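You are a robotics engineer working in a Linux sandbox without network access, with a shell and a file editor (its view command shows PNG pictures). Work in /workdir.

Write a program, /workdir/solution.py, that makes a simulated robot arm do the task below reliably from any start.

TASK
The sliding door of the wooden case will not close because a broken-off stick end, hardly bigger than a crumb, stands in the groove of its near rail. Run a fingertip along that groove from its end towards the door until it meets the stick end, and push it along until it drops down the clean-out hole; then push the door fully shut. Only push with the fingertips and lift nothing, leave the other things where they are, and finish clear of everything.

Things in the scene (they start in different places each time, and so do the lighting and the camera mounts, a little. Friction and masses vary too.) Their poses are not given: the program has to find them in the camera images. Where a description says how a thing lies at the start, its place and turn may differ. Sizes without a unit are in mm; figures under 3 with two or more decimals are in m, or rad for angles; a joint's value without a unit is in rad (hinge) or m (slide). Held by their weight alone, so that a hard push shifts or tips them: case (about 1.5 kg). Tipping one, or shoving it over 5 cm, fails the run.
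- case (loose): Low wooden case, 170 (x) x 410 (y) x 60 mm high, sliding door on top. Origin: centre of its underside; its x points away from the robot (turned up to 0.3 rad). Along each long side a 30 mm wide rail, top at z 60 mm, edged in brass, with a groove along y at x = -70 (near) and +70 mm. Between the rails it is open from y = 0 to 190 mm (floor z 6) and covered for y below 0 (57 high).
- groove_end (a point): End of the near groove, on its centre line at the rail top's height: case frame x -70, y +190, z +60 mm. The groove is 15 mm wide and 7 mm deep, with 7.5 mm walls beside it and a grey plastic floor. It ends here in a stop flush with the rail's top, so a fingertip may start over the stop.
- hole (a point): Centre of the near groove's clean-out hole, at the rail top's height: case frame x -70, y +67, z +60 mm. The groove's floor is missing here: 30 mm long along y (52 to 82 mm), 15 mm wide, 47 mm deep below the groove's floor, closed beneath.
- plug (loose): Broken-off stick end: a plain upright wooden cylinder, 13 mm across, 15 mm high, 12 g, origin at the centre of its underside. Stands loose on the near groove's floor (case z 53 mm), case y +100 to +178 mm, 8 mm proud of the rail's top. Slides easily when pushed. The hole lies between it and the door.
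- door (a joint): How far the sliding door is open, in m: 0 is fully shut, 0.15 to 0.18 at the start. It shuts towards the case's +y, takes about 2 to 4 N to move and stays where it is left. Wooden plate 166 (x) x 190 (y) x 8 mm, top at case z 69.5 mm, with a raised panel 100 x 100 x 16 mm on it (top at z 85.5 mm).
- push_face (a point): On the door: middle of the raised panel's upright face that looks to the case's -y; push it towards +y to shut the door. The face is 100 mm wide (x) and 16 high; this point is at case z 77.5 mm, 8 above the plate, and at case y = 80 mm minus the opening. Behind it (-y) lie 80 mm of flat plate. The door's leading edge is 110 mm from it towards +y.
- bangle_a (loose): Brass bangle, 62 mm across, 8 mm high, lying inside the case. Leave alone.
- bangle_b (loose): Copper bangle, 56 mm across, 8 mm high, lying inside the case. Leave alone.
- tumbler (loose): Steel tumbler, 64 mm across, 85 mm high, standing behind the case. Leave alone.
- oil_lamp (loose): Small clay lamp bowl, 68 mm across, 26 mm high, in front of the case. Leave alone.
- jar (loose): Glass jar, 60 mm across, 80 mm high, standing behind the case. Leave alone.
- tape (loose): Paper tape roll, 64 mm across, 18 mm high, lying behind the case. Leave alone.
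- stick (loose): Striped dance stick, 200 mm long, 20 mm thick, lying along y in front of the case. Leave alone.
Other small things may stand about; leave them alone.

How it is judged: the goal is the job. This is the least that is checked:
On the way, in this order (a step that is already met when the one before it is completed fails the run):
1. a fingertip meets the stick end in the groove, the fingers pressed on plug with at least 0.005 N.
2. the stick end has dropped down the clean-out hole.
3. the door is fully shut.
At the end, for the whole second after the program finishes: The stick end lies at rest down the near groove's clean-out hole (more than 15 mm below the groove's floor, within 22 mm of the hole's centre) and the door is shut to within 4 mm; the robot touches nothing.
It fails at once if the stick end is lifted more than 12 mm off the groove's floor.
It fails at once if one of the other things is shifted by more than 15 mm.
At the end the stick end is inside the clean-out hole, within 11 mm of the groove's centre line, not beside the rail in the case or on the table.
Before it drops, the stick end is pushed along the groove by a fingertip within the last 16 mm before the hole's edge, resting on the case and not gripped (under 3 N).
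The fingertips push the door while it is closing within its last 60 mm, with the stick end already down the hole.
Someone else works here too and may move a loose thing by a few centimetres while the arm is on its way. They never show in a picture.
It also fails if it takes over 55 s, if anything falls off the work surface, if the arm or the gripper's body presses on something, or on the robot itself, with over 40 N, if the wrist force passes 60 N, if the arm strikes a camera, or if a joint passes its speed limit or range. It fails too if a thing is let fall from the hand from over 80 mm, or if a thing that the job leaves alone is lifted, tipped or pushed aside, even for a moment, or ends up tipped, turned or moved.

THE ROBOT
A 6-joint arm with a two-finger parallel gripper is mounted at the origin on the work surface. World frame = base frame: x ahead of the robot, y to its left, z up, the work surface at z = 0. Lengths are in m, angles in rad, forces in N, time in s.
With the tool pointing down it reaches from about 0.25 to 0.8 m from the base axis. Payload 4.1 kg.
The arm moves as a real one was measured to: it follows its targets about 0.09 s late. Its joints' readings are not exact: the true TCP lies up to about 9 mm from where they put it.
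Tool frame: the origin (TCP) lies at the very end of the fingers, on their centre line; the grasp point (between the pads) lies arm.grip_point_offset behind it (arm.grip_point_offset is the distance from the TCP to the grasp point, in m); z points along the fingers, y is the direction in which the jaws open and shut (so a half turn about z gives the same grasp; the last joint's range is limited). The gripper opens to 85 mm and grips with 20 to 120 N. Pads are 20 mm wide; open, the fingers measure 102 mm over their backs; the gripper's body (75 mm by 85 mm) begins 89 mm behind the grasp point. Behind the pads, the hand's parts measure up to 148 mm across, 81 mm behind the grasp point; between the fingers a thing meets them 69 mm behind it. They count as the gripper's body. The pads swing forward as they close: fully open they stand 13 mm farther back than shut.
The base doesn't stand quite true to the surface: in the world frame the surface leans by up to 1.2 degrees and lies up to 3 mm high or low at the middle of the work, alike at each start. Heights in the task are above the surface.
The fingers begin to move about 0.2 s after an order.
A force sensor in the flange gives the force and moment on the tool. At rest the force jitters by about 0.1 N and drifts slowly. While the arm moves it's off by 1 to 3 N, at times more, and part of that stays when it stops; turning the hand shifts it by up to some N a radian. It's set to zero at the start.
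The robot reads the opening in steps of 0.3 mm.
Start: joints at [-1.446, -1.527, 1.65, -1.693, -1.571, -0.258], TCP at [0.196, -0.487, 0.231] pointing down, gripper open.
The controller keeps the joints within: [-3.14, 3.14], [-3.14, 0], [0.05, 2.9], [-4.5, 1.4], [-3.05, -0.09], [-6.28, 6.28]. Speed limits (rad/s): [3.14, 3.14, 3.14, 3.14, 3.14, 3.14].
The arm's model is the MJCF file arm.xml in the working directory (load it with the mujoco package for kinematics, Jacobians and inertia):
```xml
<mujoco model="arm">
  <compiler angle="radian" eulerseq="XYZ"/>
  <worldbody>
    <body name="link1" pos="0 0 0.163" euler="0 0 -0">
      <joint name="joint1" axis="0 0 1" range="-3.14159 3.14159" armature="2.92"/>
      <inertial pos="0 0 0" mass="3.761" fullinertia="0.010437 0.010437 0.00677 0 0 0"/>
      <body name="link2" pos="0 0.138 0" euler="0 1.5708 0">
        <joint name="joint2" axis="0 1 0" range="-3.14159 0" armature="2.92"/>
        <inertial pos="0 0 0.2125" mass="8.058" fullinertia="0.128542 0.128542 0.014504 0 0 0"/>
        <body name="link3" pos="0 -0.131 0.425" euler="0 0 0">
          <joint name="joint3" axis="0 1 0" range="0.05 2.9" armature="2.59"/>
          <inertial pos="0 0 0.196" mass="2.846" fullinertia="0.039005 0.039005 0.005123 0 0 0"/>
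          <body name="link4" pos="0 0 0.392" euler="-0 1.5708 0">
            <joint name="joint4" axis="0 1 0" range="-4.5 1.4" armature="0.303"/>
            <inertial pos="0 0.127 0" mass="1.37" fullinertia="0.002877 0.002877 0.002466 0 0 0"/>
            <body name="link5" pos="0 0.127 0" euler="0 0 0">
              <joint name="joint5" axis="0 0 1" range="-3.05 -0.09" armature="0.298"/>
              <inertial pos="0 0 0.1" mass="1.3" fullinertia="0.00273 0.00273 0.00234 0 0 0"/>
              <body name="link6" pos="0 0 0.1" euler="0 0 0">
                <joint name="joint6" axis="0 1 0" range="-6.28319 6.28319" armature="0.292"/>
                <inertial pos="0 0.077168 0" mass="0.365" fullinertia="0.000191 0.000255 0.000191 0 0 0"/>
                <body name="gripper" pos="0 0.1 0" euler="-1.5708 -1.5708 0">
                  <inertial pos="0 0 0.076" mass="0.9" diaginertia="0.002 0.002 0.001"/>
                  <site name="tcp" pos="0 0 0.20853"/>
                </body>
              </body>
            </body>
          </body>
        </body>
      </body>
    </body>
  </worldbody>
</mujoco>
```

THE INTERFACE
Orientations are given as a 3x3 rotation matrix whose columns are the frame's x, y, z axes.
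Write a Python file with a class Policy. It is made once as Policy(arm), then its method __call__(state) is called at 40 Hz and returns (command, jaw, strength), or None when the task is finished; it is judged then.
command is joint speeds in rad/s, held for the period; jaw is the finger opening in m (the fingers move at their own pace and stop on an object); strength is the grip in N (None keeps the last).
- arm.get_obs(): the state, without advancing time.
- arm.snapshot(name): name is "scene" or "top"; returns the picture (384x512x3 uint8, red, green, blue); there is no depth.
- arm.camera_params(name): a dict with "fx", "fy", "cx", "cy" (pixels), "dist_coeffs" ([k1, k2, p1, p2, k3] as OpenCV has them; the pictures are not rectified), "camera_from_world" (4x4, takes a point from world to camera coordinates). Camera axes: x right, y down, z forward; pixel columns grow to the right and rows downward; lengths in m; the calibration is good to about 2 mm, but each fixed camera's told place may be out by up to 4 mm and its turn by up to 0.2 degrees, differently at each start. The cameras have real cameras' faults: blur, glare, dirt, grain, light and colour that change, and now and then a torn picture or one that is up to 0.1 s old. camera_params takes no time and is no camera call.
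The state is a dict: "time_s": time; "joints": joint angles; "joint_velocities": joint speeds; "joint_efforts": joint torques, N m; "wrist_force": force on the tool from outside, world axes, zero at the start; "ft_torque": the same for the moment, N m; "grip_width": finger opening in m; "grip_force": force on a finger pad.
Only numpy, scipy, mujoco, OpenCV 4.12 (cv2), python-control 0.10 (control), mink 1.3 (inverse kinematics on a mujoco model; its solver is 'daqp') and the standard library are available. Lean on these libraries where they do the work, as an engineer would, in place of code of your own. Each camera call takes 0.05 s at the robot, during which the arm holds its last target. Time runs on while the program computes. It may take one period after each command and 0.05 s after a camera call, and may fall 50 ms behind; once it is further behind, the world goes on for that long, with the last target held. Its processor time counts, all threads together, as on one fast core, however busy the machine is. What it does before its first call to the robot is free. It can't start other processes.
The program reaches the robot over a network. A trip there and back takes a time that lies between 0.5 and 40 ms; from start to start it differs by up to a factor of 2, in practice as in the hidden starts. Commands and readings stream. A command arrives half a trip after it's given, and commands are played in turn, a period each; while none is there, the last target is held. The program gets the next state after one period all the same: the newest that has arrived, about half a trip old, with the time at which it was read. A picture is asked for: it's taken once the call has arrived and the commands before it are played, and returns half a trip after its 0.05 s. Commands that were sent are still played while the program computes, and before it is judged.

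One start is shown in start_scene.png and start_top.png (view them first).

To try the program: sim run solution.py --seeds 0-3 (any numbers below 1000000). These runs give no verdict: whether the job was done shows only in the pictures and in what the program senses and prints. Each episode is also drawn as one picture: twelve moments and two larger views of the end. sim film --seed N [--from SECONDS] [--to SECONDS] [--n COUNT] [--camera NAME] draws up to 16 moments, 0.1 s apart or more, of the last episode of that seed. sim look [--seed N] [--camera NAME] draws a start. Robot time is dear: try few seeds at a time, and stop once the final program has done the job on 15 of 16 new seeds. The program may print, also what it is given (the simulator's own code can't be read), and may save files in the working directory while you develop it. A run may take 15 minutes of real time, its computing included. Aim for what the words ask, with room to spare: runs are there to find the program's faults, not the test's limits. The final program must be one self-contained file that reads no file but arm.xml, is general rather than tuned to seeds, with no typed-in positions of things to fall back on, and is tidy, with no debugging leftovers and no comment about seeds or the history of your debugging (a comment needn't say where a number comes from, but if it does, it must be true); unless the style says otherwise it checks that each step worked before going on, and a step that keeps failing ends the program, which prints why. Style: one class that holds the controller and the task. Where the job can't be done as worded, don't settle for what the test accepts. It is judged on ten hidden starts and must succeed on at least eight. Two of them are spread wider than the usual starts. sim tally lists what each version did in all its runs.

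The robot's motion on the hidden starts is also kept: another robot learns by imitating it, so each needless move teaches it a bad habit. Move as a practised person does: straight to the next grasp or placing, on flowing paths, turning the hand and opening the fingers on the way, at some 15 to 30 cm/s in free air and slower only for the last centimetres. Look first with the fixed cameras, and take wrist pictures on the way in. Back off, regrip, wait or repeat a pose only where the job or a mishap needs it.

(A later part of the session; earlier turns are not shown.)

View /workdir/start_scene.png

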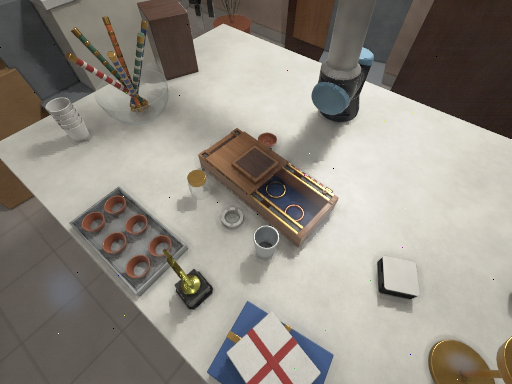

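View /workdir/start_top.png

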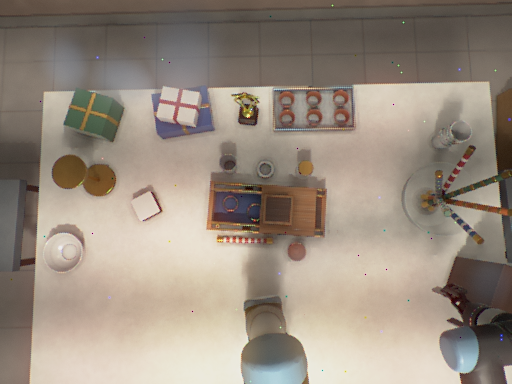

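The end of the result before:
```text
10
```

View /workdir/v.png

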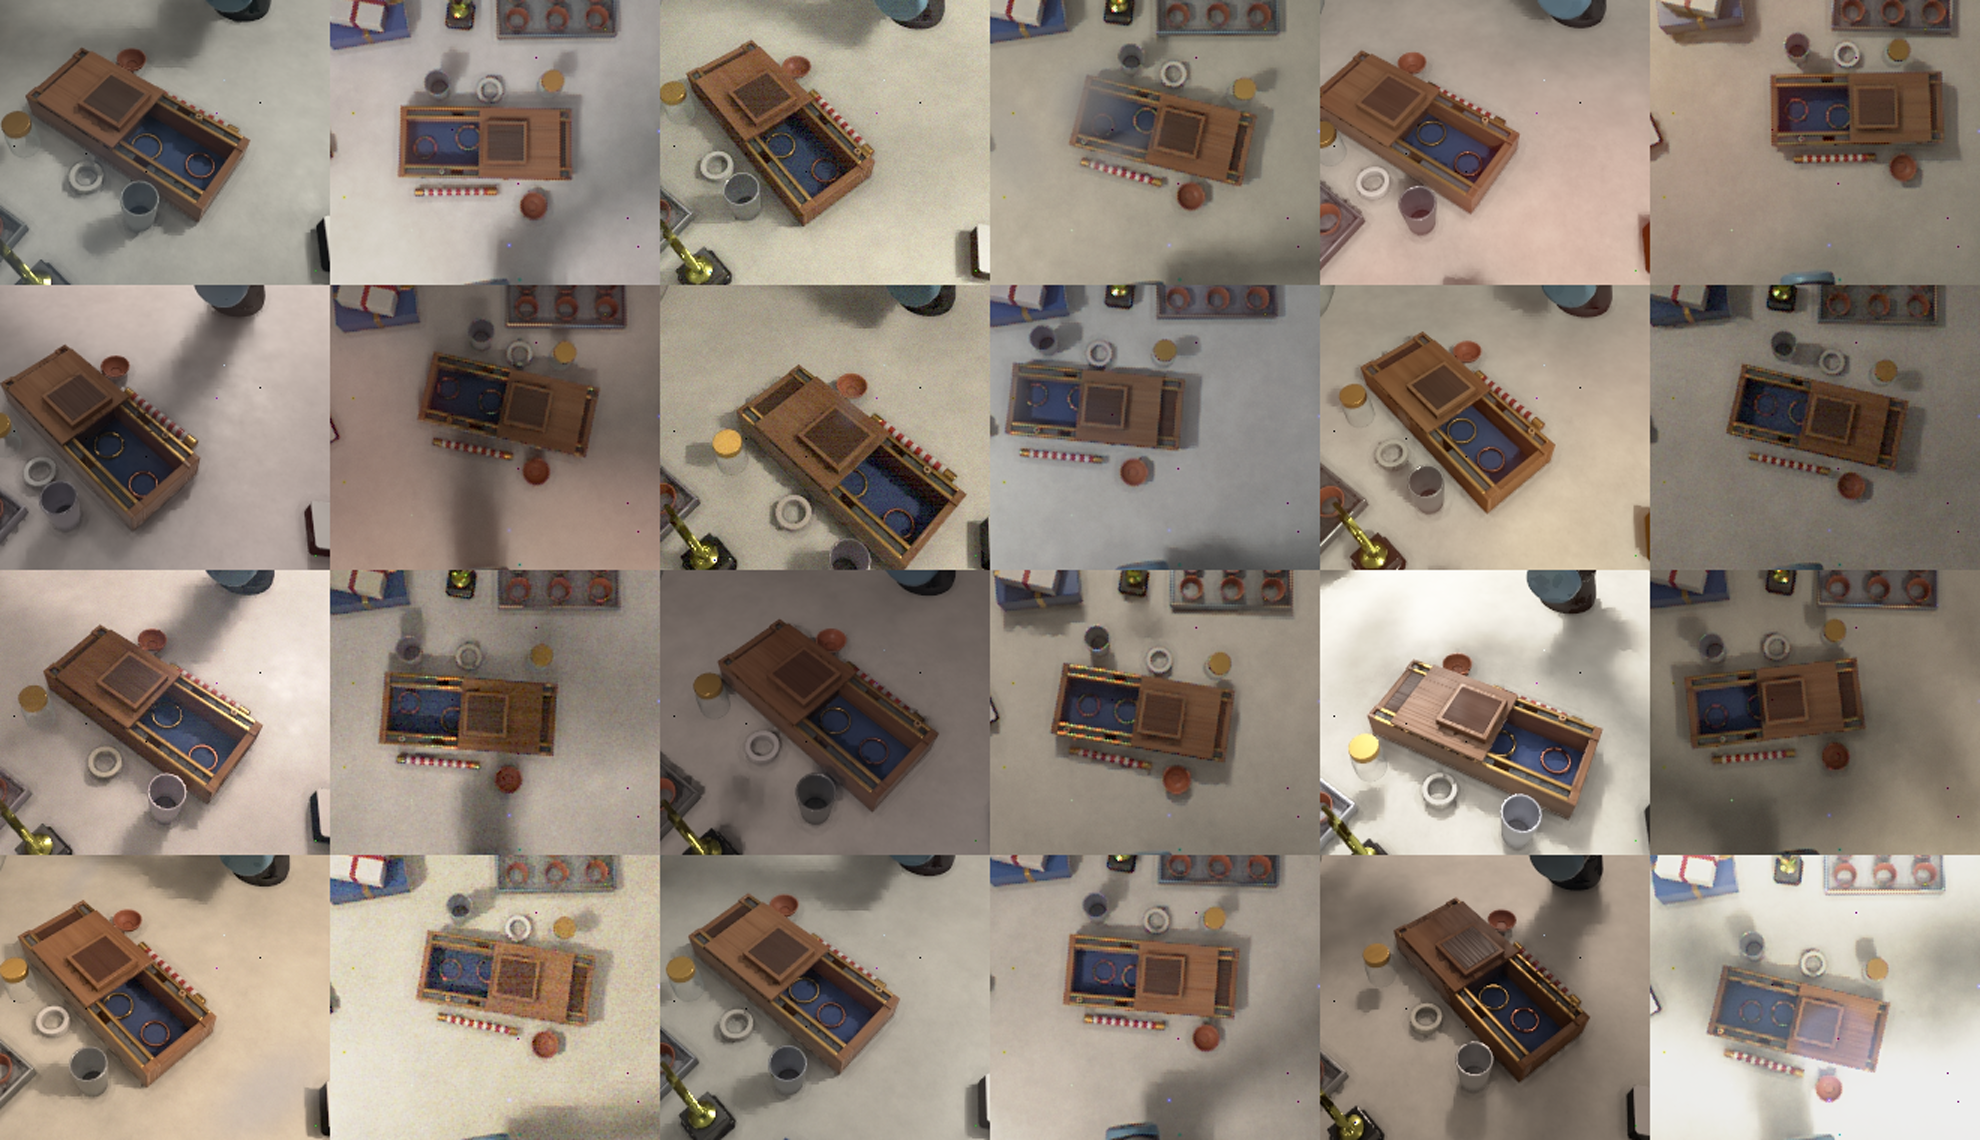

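```bash
cd /workdir; cat > vis.py <<'E'
import numpy as np, cv2
from scipy.spatial.transform import Rotation
(TABLE, WOOD, SIDE_X, SIDE_Y, LINING, FLOOR, BRASS, GROOVE, HOLE, COVER, DOOR, DOOR_X, DOOR_Y, RIM, INSET) = range(15)
NL=15
def flat(x0,x1,y0,y1,z): return [(x0,y0,z),(x1,y0,z),(x1,y1,z),(x0,y1,z)]
def wall(a,b,z0,z1): return [(*a,z0),(*b,z0),(*b,z1),(*a,z1)]
def sides(x0,x1,y0,y1,z0,z1,lx,ly,inward=False):
    c=[(x0,y0),(x1,y0),(x1,y1),(x0,y1)]
    f=[(wall(c[i],c[(i+1)%4],z0,z1),(ly,lx)[i%2]) for i in range(4)]
    return [(q[::-1],l) for q,l in f] if inward else f
def case_faces():
    f=[(flat(-55,55,0,190,6),FLOOR)]+sides(-55,55,-190,190,6,60,LINING,LINING,True)
    f+=[(flat(-55,55,-190,0,57),COVER)]
    for x in(-70,70):
        f+=[(flat(x-15,x+15,-190,190,53),GROOVE),(flat(x-7.5,x+7.5,52,82,53),HOLE)]
        f+=sides(x-7.5,x+7.5,-190,190,53,60,LINING,LINING,True)
    f+=sides(-85,85,-205,205,0,60,SIDE_X,SIDE_Y)
    f+=[(flat(x,x+7.5,-190,190,60),BRASS) for x in(-85,-62.5,55,77.5)]
    f+=[(flat(-85,85,y,y+15,60),WOOD) for y in(-205,190)]
    f+=sides(-83,83,0,190,60,69.5,DOOR_X,DOOR_Y)+[(flat(-83,83,0,190,69.5),DOOR)]
    f+=sides(-50,50,80,180,69.5,85.5,DOOR_X,DOOR_Y)+[(flat(-50,50,80,180,85.5),RIM),(flat(-42,42,88,172,85.5),INSET)]
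    return np.array([q for q,_ in f],float)/1000,np.array([l for _,l in f])
Q,L=case_faces()
class Cam:
    def __init__(s,p):
        s.T=np.array(p['camera_from_world']);s.p=p;s.f=np.array([p['fx'],p['fy']]);s.c=np.array([p['cx'],p['cy']]);s.k=np.array(p['dist_coeffs'])
        s.o=-s.T[:3,:3].T@s.T[:3,3]
    def project(s,P):
        c=P@s.T[:3,:3].T+s.T[:3,3];n=c[...,:2]/c[...,2:];r=(n*n).sum(-1,keepdims=True)
        return n*(1+r*(s.k[0]+r*(s.k[1]+r*s.k[4])))*s.f+s.c
    def rays(s,uv):
        n=(uv-s.c)/s.f;r=(n*n).sum(-1,keepdims=True);n=n/(1+r*(s.k[0]+r*(s.k[1]+r*s.k[4])))
        return np.concatenate([n,np.ones_like(r)],-1)@s.T[:3,:3]
def rot(p): return Rotation.from_euler('zyx',[p[5],p[4],p[3]]).as_matrix()
def world_faces(p):
    q=Q.copy();q[L>=DOOR,:,1]-=p[6]
    return q@rot(p).T+p[:3]
def render(cam,W,lab,box,nl,ss=3,blur=.7):
    x0,y0,w,h=box
    im=np.zeros((h*ss,w*ss),np.uint8)
    n=np.cross(W[:,1]-W[:,0],W[:,2]-W[:,1]);vis=(n*(cam.o-W[:,0])).sum(1)>0
    uv=np.round(((cam.project(W)-(x0,y0)+.5)*ss-.5)*16).astype(np.int32)
    for q,l in zip(uv[vis],lab[vis]): cv2.fillConvexPoly(im,q,int(l),cv2.LINE_8,4)
    idx=(np.arange(h*ss)//ss*w)[:,None]+np.arange(w*ss)//ss
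    cov=np.bincount((idx*nl+im).ravel(),minlength=w*h*nl).reshape(h,w,nl).astype(np.float32)/ss**2
    return cv2.GaussianBlur(cov,(5,5),blur)
def bbox(cam,W,m):
    uv=cam.project(W).reshape(-1,2);a=np.maximum(uv.min(0)-m,0).astype(int);b=np.minimum(uv.max(0)+m,(512,384)).astype(int)
    return (*a,*(b-a))
def prep(im):
    return cv2.GaussianBlur(np.log(im.astype(np.float32)+12),(5,5),.6)
def normal(cam,im,p,off,dbg=None):
    W=world_faces(p)+off;box=bbox(cam,W,5);x0,y0,w,h=box
    cov=render(cam,W,L,box,NL,blur=.85);I=im[y0:y0+h,x0:x0+w]
    m=cv2.dilate((cov[...,0]<.5).astype(np.uint8),np.ones((5,5),np.uint8))>0
    A=cov[m];b=I[m];wt=np.ones(len(b),np.float32)
    for _ in range(2):
        Aw=A*wt[:,None];col=np.linalg.solve(Aw.T@A+.05*np.eye(NL),Aw.T@b+.05*b.mean(0)).astype(np.float32)
        e=((b-A@col)**2).sum(1);wt=1/(1+e/(3*np.median(e)))
    S=(cov.reshape(-1,NL)@col).reshape(h,w,3);r=I-S
    wi=np.zeros((h,w),np.float32);wi[m]=wt
    r-=cv2.blur(r*wi[...,None],(9,9))/(cv2.blur(wi,(9,9))[...,None]+1e-4)
    gx=cv2.Sobel(S,-1,1,0,ksize=1)[m]/2;gy=cv2.Sobel(S,-1,0,1,ksize=1)[m]/2;r=r[m]
    e=(r*r).sum(1);s2=np.median(e);wt=1/(1+e/(6*s2))/s2
    v,u=np.nonzero(m);d=cam.rays(np.c_[u+x0,v+y0].astype(float))
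    zs=np.array([30,60,30,30,35,6,60,53,53,57,69.5,67,70,85.5,85.5])/1000
    z=A@zs+p[2];P=cam.o+d*((z-cam.o[2])/d[:,2])[:,None]
    c=(P-cam.o)@cam.T[:3,:3].T;R=cam.T[:3,:3]
    Ju=cam.f[0]/c[:,2:]*(R[0]-c[:,:1]/c[:,2:]*R[2]);Jv=cam.f[1]/c[:,2:]*(R[1]-c[:,1:2]/c[:,2:]*R[2])
    door=(A[:,DOOR:].sum(1)>.05)[:,None];ax=-rot(p)[:,1]
    Ju,Jv=[np.c_[J,np.cross(P-p[:3],J),door*(J@ax)[:,None]] for J in(Ju,Jv)]
    a,bb,cc=[(wt*(g*k).sum(1))[:,None] for g,k in((gx,gx),(gx,gy),(gy,gy))]
    H=Ju.T@(a*Ju+bb*Jv)+Jv.T@(bb*Ju+cc*Jv)
    g=-(Ju.T@(wt*(gx*r).sum(1))+Jv.T@(wt*(gy*r).sum(1)))
    if dbg is not None: dbg.append((I,S,col))
    return H,g
def fit(cams,ims,p,n=10,dbg=None):
    p=np.r_[p[:7],0,0.]
    sig=np.array([1,1,.003,.015,.015,1,1,.004,.004])/30;p0=p.copy();p0[2:5]=0
    for it in range(n):
        H=np.diag(1/sig**2/100);g=H@(p0-p)
        for k,(c,im) in enumerate(zip(cams,ims)):
            h,gg=normal(c,im,p,np.r_[p[7:],0]*k,dbg if it==n-1 else None)
            M=np.eye(7,9);M[0,7]=M[1,8]=k
            H+=M.T@h@M;g+=M.T@gg
        d=np.linalg.solve(H,g);p+=d*1.3
        if abs(d[[0,1,2,6]]).max()<1e-4 and dbg is None: break
    return p,it
COL=np.array([[170,165,155],[140,92,62],[100,68,48],[100,68,48],[65,45,35],[50,60,90],[160,120,60],[85,85,80],[50,35,28],[80,55,42],[140,92,62],[100,68,48],[100,68,48],[140,92,62],[90,68,55]],np.float32)
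def feat(im):
    f=np.dstack([im[...,0]-im[...,2],.5*im.mean(2)])
    return f-cv2.blur(f,(15,15))
def search(cams,ims,p,span,yaws,px=.005):
    def grid(c,hx,hy):
        X,Y=np.meshgrid(np.arange(-hx,hx+1)*px+p[0],np.arange(-hy,hy+1)*px+p[1])
        return c.project(np.dstack([X,Y,X*0+.06])).astype(np.float32)
    tx,ty=32,50;sx,sy=[int(v/px) for v in span];sc=0
    for c,im in zip(cams,ims):
        F=feat(cv2.remap(im,grid(c,tx+sx,ty+sy),None,cv2.INTER_LINEAR,borderMode=cv2.BORDER_REPLICATE))
        S=cv2.remap(render(c,world_faces(p),L,(0,0,512,384),NL,1)@np.log(COL+12),grid(c,tx,ty),None,cv2.INTER_LINEAR,borderMode=cv2.BORDER_REPLICATE)
        S=feat(S);o=[]
        for y in yaws:
            T=cv2.warpAffine(S,cv2.getRotationMatrix2D((tx,ty),-np.degrees(y),1),S.shape[1::-1])
            o.append(cv2.matchTemplate(F,T,cv2.TM_CCOEFF_NORMED))
        sc=sc+np.array(o)/len(cams)
    k,j,i=np.unravel_index(sc.argmax(),sc.shape);q=p.copy();q[0]+=(i-sx)*px;q[1]+=(j-sy)*px;q[5]+=yaws[k]
    return q,sc.max()
if __name__=='__main__':
    import pickle,time
    cv2.setNumThreads(1);np.set_printoptions(precision=1,suppress=True,linewidth=150)
    out=[]
    for n in range(12):
        d=pickle.load(open(f'data/look{n}.pkl','rb'));cams=[Cam(d[c+'_p']) for c in('scene','top')]
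        for k in range(2):
            ims=[prep(d[c][k]) for c in('scene','top')];t=time.time()
            p,s=search(cams[1:],ims[1:],np.array([.52,0,0,0,0,0,.165]),(.25,.3),np.arange(-.48,.5,.04));t1=time.time()
            dbg=[];q,it=fit(cams,ims,p,14,dbg)
            print(n,'%.2f'%s,p[[0,1,5]]*1000,q*1000,it,'%.2f %.2f'%(t1-t,time.time()-t1))
        if n in(0,7,8,11):
            out.append(np.hstack([cv2.resize(np.clip(np.exp(a)-12,0,255).astype(np.uint8)[...,::-1],(480,330),interpolation=cv2.INTER_CUBIC) for I,S,_ in dbg for a in(I,S)]))
    cv2.imwrite('v.png',np.vstack(out))
E
OMP_NUM_THREADS=1 python vis.py
```

View /workdir/v.png

```text
0 0.62 [500.  10. -40.] [505.9  10.3   2.5   0.8  -8.7 -33.9 174.4  -5.9   3.6] 13 0.09 0.16
0 0.62 [500.  10. -40.] [505.9  10.4   2.4   3.   -9.8 -34.5 174.3  -5.8   3.5] 13 0.07 0.16
1 0.54 [ 535.  -40. -240.] [ 528.5  -41.2    4.3   -9.7  -26.1 -245.3  166.1    5.2    2.4] 13 0.07 0.15
1 0.54 [ 535.  -40. -240.] [ 528.5  -41.3    5.7  -15.1  -22.2 -245.2  166.     4.9    2.5] 13 0.07 0.15
2 0.55 [ 570. -100.   40.] [568.1 -89.1   3.4   2.5   2.2  39.1 171.2  -1.5  -4.4] 13 0.07 0.15
2 0.55 [ 570. -100.   40.] [568.1 -89.    3.1   3.1   1.9  39.1 171.4  -1.3  -4.3] 13 0.08 0.15
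3 0.66 [ 565.  -40. -200.] [ 567.5  -32.     8.8   -8.3   -6.9 -204.   174.8   -4.4   -3.7] 13 0.07 0.15
3 0.66 [ 565.  -40. -200.] [ 567.   -32.8    8.2  -12.    -5.3 -203.   174.7   -3.8   -3.3] 13 0.07 0.15
4 0.56 [ 545.  130. -120.] [ 549.6  123.6    7.6    9.3  -17.7 -108.4  149.7   -6.1   -1.8] 13 0.07 0.17
4 0.56 [ 545.  130. -120.] [ 549.6  123.5    8.1    9.   -15.1 -109.1  149.4   -6.5   -1.9] 13 0.07 0.17
5 0.69 [ 530.  -25. -200.] [ 523.7  -25.8   -1.7    2.5    4.8 -205.3  157.9    7.1   -3. ] 13 0.07 0.14
5 0.69 [ 530.  -25. -200.] [ 523.5  -25.7   -1.9    2.7    4.5 -205.5  157.9    7.2   -3. ] 13 0.07 0.14
6 0.63 [505.  35. -40.] [508.8  42.4   5.1  -2.8  -3.  -53.8 170.   -6.2  -3.5] 13 0.07 0.14
6 0.65 [505.  35. -40.] [508.9  42.5   5.4  -3.   -2.8 -54.  169.9  -6.3  -3.8] 13 0.07 0.14
7 0.61 [ 500.   25. -120.] [ 499.6   33.4    2.7   -5.8   11.6 -138.9  173.6   -0.2   -4. ] 13 0.07 0.16
7 0.61 [ 500.   25. -120.] [ 499.9   33.5    3.    -5.6   10.8 -138.8  173.6   -0.5   -4.1] 13 0.07 0.16
8 0.62 [520.  70. 120.] [522.3  68.3  -0.9   4.1   5.9 141.1 152.7  -1.3  -1.3] 13 0.07 0.15
8 0.63 [520.  70. 120.] [522.3  68.4  -0.9   5.1   6.3 140.5 152.8  -1.6  -1.2] 13 0.07 0.15
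9 0.59 [ 555.  -40. -160.] [ 552.9  -35.    10.8   13.2  -29.3 -185.3  151.2    0.2   -5.5] 13 0.07 0.15
9 0.59 [ 555.  -40. -160.] [ 552.9  -34.9   11.    14.2  -28.9 -186.   151.1    0.1   -5.5] 13 0.07 0.15
10 0.65 [530. -15. -80.] [535.6 -10.4   7.7   6.8 -10.9 -58.7 153.9  -5.4  -6. ] 13 0.07 0.15
10 0.65 [530. -15. -80.] [535.8 -10.1   8.    7.1 -11.7 -58.8 154.   -5.5  -6.2] 13 0.07 0.14
11 0.61 [ 450.   35. -240.] [ 448.6   40.3   -5.     8.1   10.2 -233.2  180.3    1.     1.6] 13 0.07 0.15
11 0.60 [ 450.   35. -240.] [ 449.8   40.6   -3.5    6.6    4.8 -233.3  179.9   -0.3    0.9] 13 0.07 0.14
```

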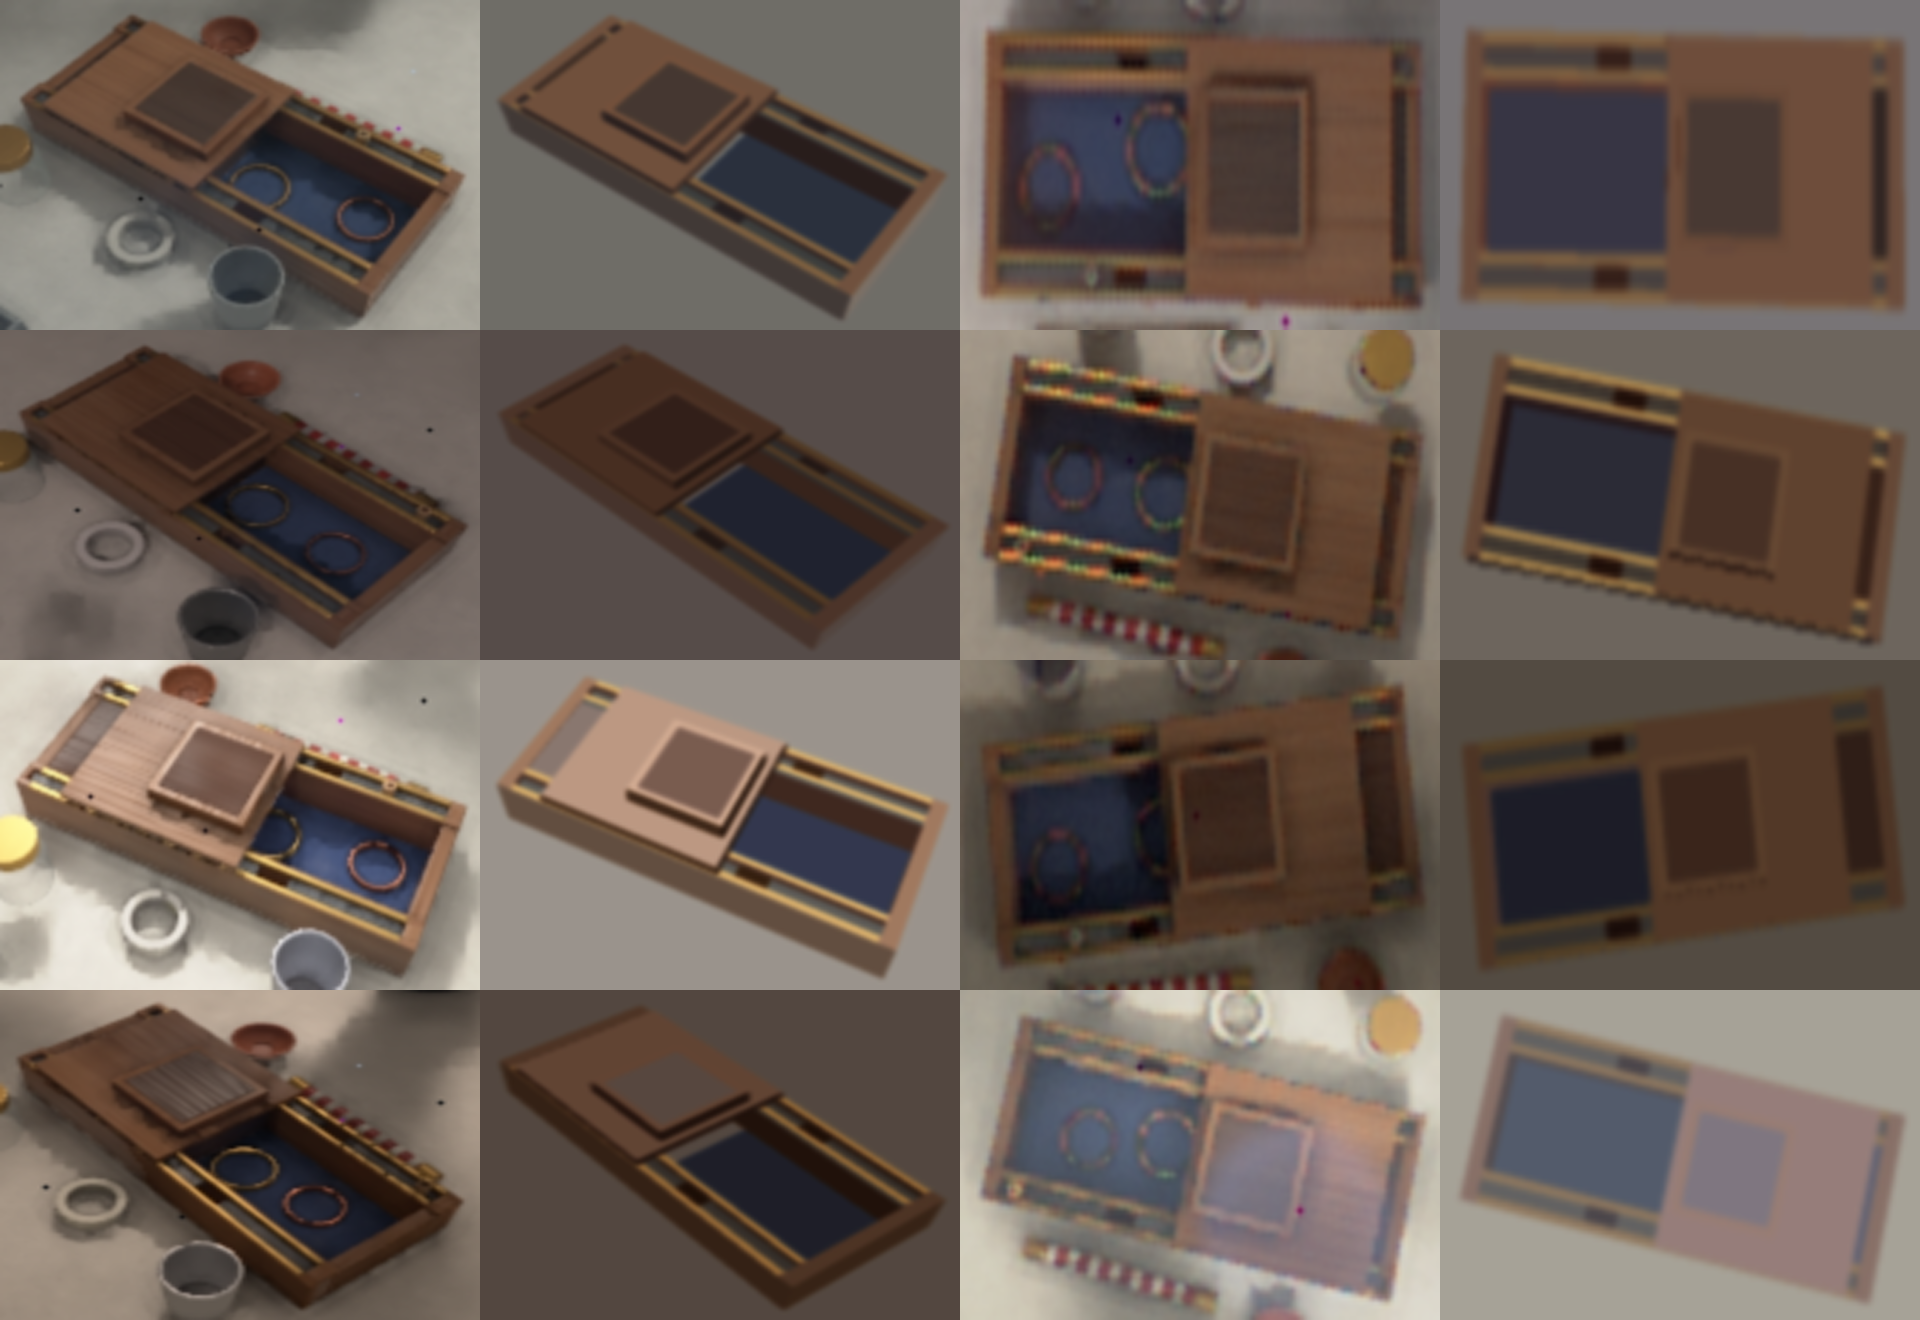

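```bash
cd /workdir; sed -i 's/flat(-55,55,0,190,6)/flat(-55,55,-190,190,6)/' vis.py; cat > t1.py <<'E'
import vis,pickle,time,sys
from vis import *
cv2.setNumThreads(1);np.set_printoptions(precision=1,suppress=True,linewidth=150)
for ss in (3,8):
  vis.render.__defaults__=(ss,.7);R=[];rect=[[],[]]
  for n in range(12):
    d=pickle.load(open(f'data/look{n}.pkl','rb'));cams=[Cam(d[c+'_p']) for c in('scene','top')]
    ims=[prep(d[c][0]) for c in('scene','top')]
    p,s=search(cams[1:],ims[1:],np.array([.52,0,0,0,0,0,.165]),(.25,.3),np.arange(-.48,.5,.04))
    q,it=fit(cams,ims,p,30,[]);nn=rot(q)[:,2];R.append(np.r_[q[2],nn[:2],q[7:]]*1000);print(n,q*1000,nn[:2]*1000)
    X,Y=np.meshgrid(np.arange(-110,110,.5),np.arange(-230,230,.5))
    for k,c in enumerate(('scene','top')):
        P=np.dstack([X,Y,X*0+60])/1000@rot(q).T+q[:3]+np.r_[q[7:],0]*k
        rect[k].append(cv2.remap(np.mean(d[c],0).astype(np.float32),cams[k].project(P).astype(np.float32),None,cv2.INTER_CUBIC))
  print(np.mean(R,0),np.std(R,0))
im=np.hstack([np.clip(np.mean(r,0)*1.4,0,255).astype(np.uint8)[...,::-1] for r in rect]).copy()
for o in(0,440):
  for x in(-85,-77.5,-62.5,-55,55,62.5,77.5,85):
    for y in(-205,-190,52,82,190,205): cv2.circle(im,(int((x+110)*2)+o,int((y+230)*2)),1,(0,255,0),-1)
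cv2.imwrite('v.png',cv2.resize(im,None,fx=1.5,fy=1.5))
E
OMP_NUM_THREADS=1 python t1.py
```

View /workdir/v.png

```text
0 [505.8  10.4   2.3   2.6  -8.7 -34.1 174.7  -5.8   3.7] [-8.7 -2.6]
1 [ 529.   -37.2    9.7   10.8  -12.4 -246.4  165.9    3.     0.2] [-12.4 -10.8]
2 [568.2 -88.7   3.6   1.8   2.2  39.4 171.8  -1.6  -4.5] [ 2.2 -1.8]
3 [ 567.4  -30.6    7.2    5.3   -8.6 -206.9  176.2   -4.2   -3.9] [-8.6 -5.3]
4 [ 549.6  123.6    7.5    9.1  -17.7 -108.2  149.7   -6.1   -1.8] [-17.7  -9.1]
5 [ 523.6  -25.8   -1.7    2.5    4.8 -205.2  157.8    7.2   -3. ] [ 4.8 -2.5]
6 [508.8  42.4   5.1  -3.5  -3.1 -53.7 170.1  -6.2  -3.5] [-3.1  3.5]
7 [ 499.8   33.7    2.8   -3.5   12.7 -139.4  173.9   -0.4   -4.1] [12.7  3.5]
8 [522.3  68.3  -0.9   3.8   5.6 141.1 152.6  -1.3  -1.3] [ 5.6 -3.8]
9 [ 552.4  -35.2   10.1   13.4  -27.4 -185.5  151.4    0.6   -5.2] [-27.4 -13.4]
10 [535.6 -10.4   7.7   6.8 -10.8 -58.7 153.9  -5.4  -6. ] [-10.8  -6.8]
11 [ 449.1   40.7   -4.5    9.5    8.5 -234.   180.6    0.6    1.3] [ 8.5 -9.5]
[ 4.1 -4.6 -4.9 -1.6 -2.3] [ 4.5 11.3  5.1  4.   2.7]
0 [505.9  10.4   2.5   2.6  -6.8 -34.2 174.4  -6.1   3.7] [-6.8 -2.6]
1 [ 529.2  -37.2    9.7   10.8  -12.4 -246.3  165.8    2.8    0.2] [-12.4 -10.8]
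2 [568.8 -88.    4.6   1.5   1.   39.4 171.7  -2.3  -5.2] [ 1.  -1.5]
3 [ 567.8  -30.8    8.     4.   -10.  -206.1  175.5   -4.4   -3.8] [-10.  -4.]
4 [ 550.2  124.     8.5   11.1  -18.  -108.7  149.6   -7.    -1.9] [-18.  -11.1]
5 [ 524.4  -25.3   -0.8    2.1    2.8 -205.2  157.8    6.5   -3.5] [ 2.8 -2.1]
6 [508.9  42.2   5.2  -4.1  -1.8 -53.2 169.9  -6.3  -3.4] [-1.8  4.1]
7 [ 499.6   33.5    2.6   -5.3   12.8 -138.8  173.6   -0.2   -4.1] [12.8  5.3]
8 [522.7  68.4  -0.3   2.8   6.7 142.7 152.4  -1.7  -1.7] [ 6.7 -2.8]
9 [ 552.5  -35.1   10.5   13.1  -25.4 -185.   151.3    0.5   -5.4] [-25.4 -13.1]
10 [535.6 -10.5   7.6   6.3  -9.8 -57.5 153.8  -5.3  -5.8] [-9.8 -6.3]
11 [ 449.9   40.9   -3.5    7.9    6.6 -233.   180.2   -0.1    0.8] [ 6.6 -7.9]
[ 4.6 -4.5 -4.4 -2.  -2.5] [ 4.3 10.7  5.5  3.9  2.7]
```

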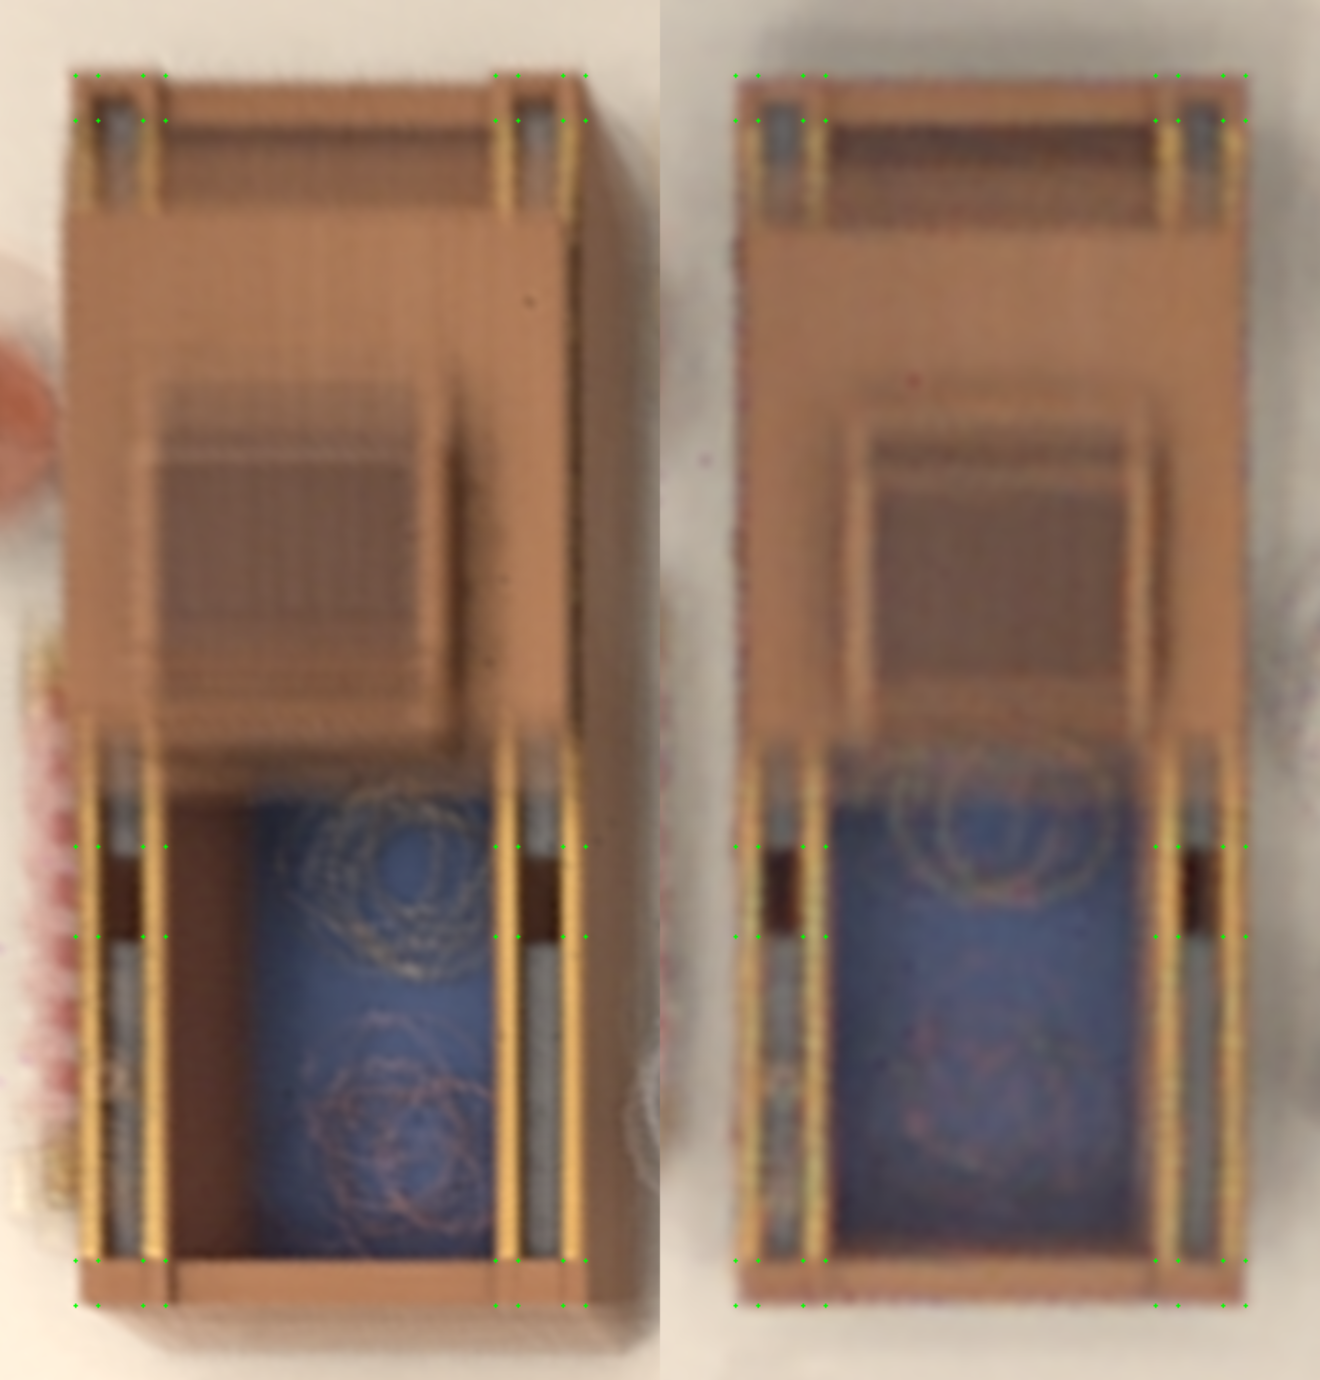

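```bash
cd /workdir; python - <<'E'
s=open('vis.py').read()
a=s.index('def case_faces');b=s.index('Q,L=')
s=s[:a]+'''def case_faces(ins=42,zi=85.5,ze=57,zb=60,zd=61.5):
    f=[(flat(-55,55,-190,190,6),FLOOR)]+sides(-55,55,-190,190,6,ze,LINING,LINING,True)
    f+=[(flat(-55,55,-190,0,57),COVER)]+sides(-85,85,-205,205,0,ze,SIDE_X,SIDE_Y)
    f+=[(flat(-85,85,y,y+15,ze),WOOD) for y in(-205,190)]
    for x in(-70,70):
        f+=[(flat(x-7.5,x+7.5,-197,190,53),GROOVE),(flat(x-7.5,x+7.5,52,82,53),HOLE)]
        f+=sides(x-7.5,x+7.5,-197,190,53,60,LINING,LINING,True)
        f+=sides(x-15,x+15,-205,205,ze,60,LINING if x<0 else SIDE_X,SIDE_Y)
        f+=[(flat(x-15,x+15,*y,60),WOOD) for y in((-205,-197),(190,205))]
        f+=[(flat(e,e+7.5,*y,60),l) for e in(x-15,x+7.5) for y,l in(((-197,-190),WOOD),((-190,190),BRASS))]
    f+=sides(-83,83,0,190,zd,69.5,DOOR_X,DOOR_Y)+[(flat(-83,83,0,190,69.5),DOOR)]
    f+=sides(-50,50,80,180,69.5,85.5,DOOR_X,DOOR_Y)+[(flat(-50,50,80,180,85.5),RIM),(flat(-ins,ins,130-ins,130+ins,zi),INSET)]
    return np.array([q for q,_ in f],float)/1000,np.array([l for _,l in f])
'''+s[b:]
s=s.replace("    if dbg is not None: dbg.append((I,S,col))","    if dbg is not None: dbg.append((I,S,np.log(1+e/.003).mean()))")
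open('vis.py','w').write(s)
E
cat > t1.py <<'E'
import vis,pickle,time,sys
from vis import *
cv2.setNumThreads(1);np.set_printoptions(precision=1,suppress=True,linewidth=150)
D=[]
for n in range(12):
    d=pickle.load(open(f'data/look{n}.pkl','rb'));cams=[Cam(d[c+'_p']) for c in('scene','top')]
    ims=[prep(d[c][0]) for c in('scene','top')]
    p,s=search(cams[1:],ims[1:],np.array([.52,0,0,0,0,0,.165]),(.25,.3),np.arange(-.48,.5,.04))
    D.append((cams,ims,fit(cams,ims,p,10)[0]))
vis.render.__defaults__=(4,.7)
for kw in [{},{'ins':40},{'ins':38},{'ins':44},{'ze':54},{'ze':59},{'zi':86.5},{'zd':60}]:
  vis.Q,vis.L=case_faces(**kw);R=[];E=[];out=[]
  for cams,ims,p in D:
    dbg=[];q,it=fit(cams,ims,p,12,dbg);nn=rot(q)[:,2];R.append(np.r_[q[2],nn[:2],q[7:]]*1000);E.append([x[2] for x in dbg])
    out.append(np.hstack([cv2.resize(np.clip(128+(I-S)*200,0,255).astype(np.uint8)[...,::-1],(320,240),interpolation=cv2.INTER_CUBIC) for I,S,_ in dbg]))
  print(kw,np.mean(E,0)*1000,np.mean(R,0),np.std(R,0))
  if not kw: cv2.imwrite('v.png',np.vstack([np.hstack(out[i:i+3]) for i in range(0,12,3)]))
E
OMP_NUM_THREADS=1 python t1.py
```

View /workdir/v.png

```text
{} [1664.7 1681.5] [ 3.7 -3.5  2.  -1.3 -1.8] [4.  9.9 4.  3.9 2.7]
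{'ins': 40} [1679.3 1685.9] [ 3.7 -2.1  2.7 -1.3 -1.9] [4.  9.7 4.2 3.9 2.7]
{'ins': 38} [1709.7 1714.3] [ 3.6 -0.9  3.3 -1.3 -2. ] [ 4.  10.1  4.5  3.8  2.7]
{'ins': 44} [1683.  1703.4] [ 3.4 -4.6  1.6 -1.2 -1.8] [ 3.9 10.5  4.   3.9  2.6]
{'ze': 54} [1663.4 1678.4] [ 4.  -3.6  4.1 -1.2 -1.7] [4.  9.9 4.5 3.9 2.6]
{'ze': 59} [1665.7 1685.5] [ 3.5 -4.2  0.5 -1.3 -2. ] [ 4.1 10.8  4.5  4.   2.7]
{'zi': 86.5} [1663.4 1679.9] [ 3.5 -3.1  2.  -1.2 -1.8] [3.8 9.6 4.  3.8 2.6]
{'zd': 60} [1654.2 1680.1] [ 3.7 -3.8  1.8 -1.3 -1.8] [3.9 9.9 3.8 4.  2.6]
```

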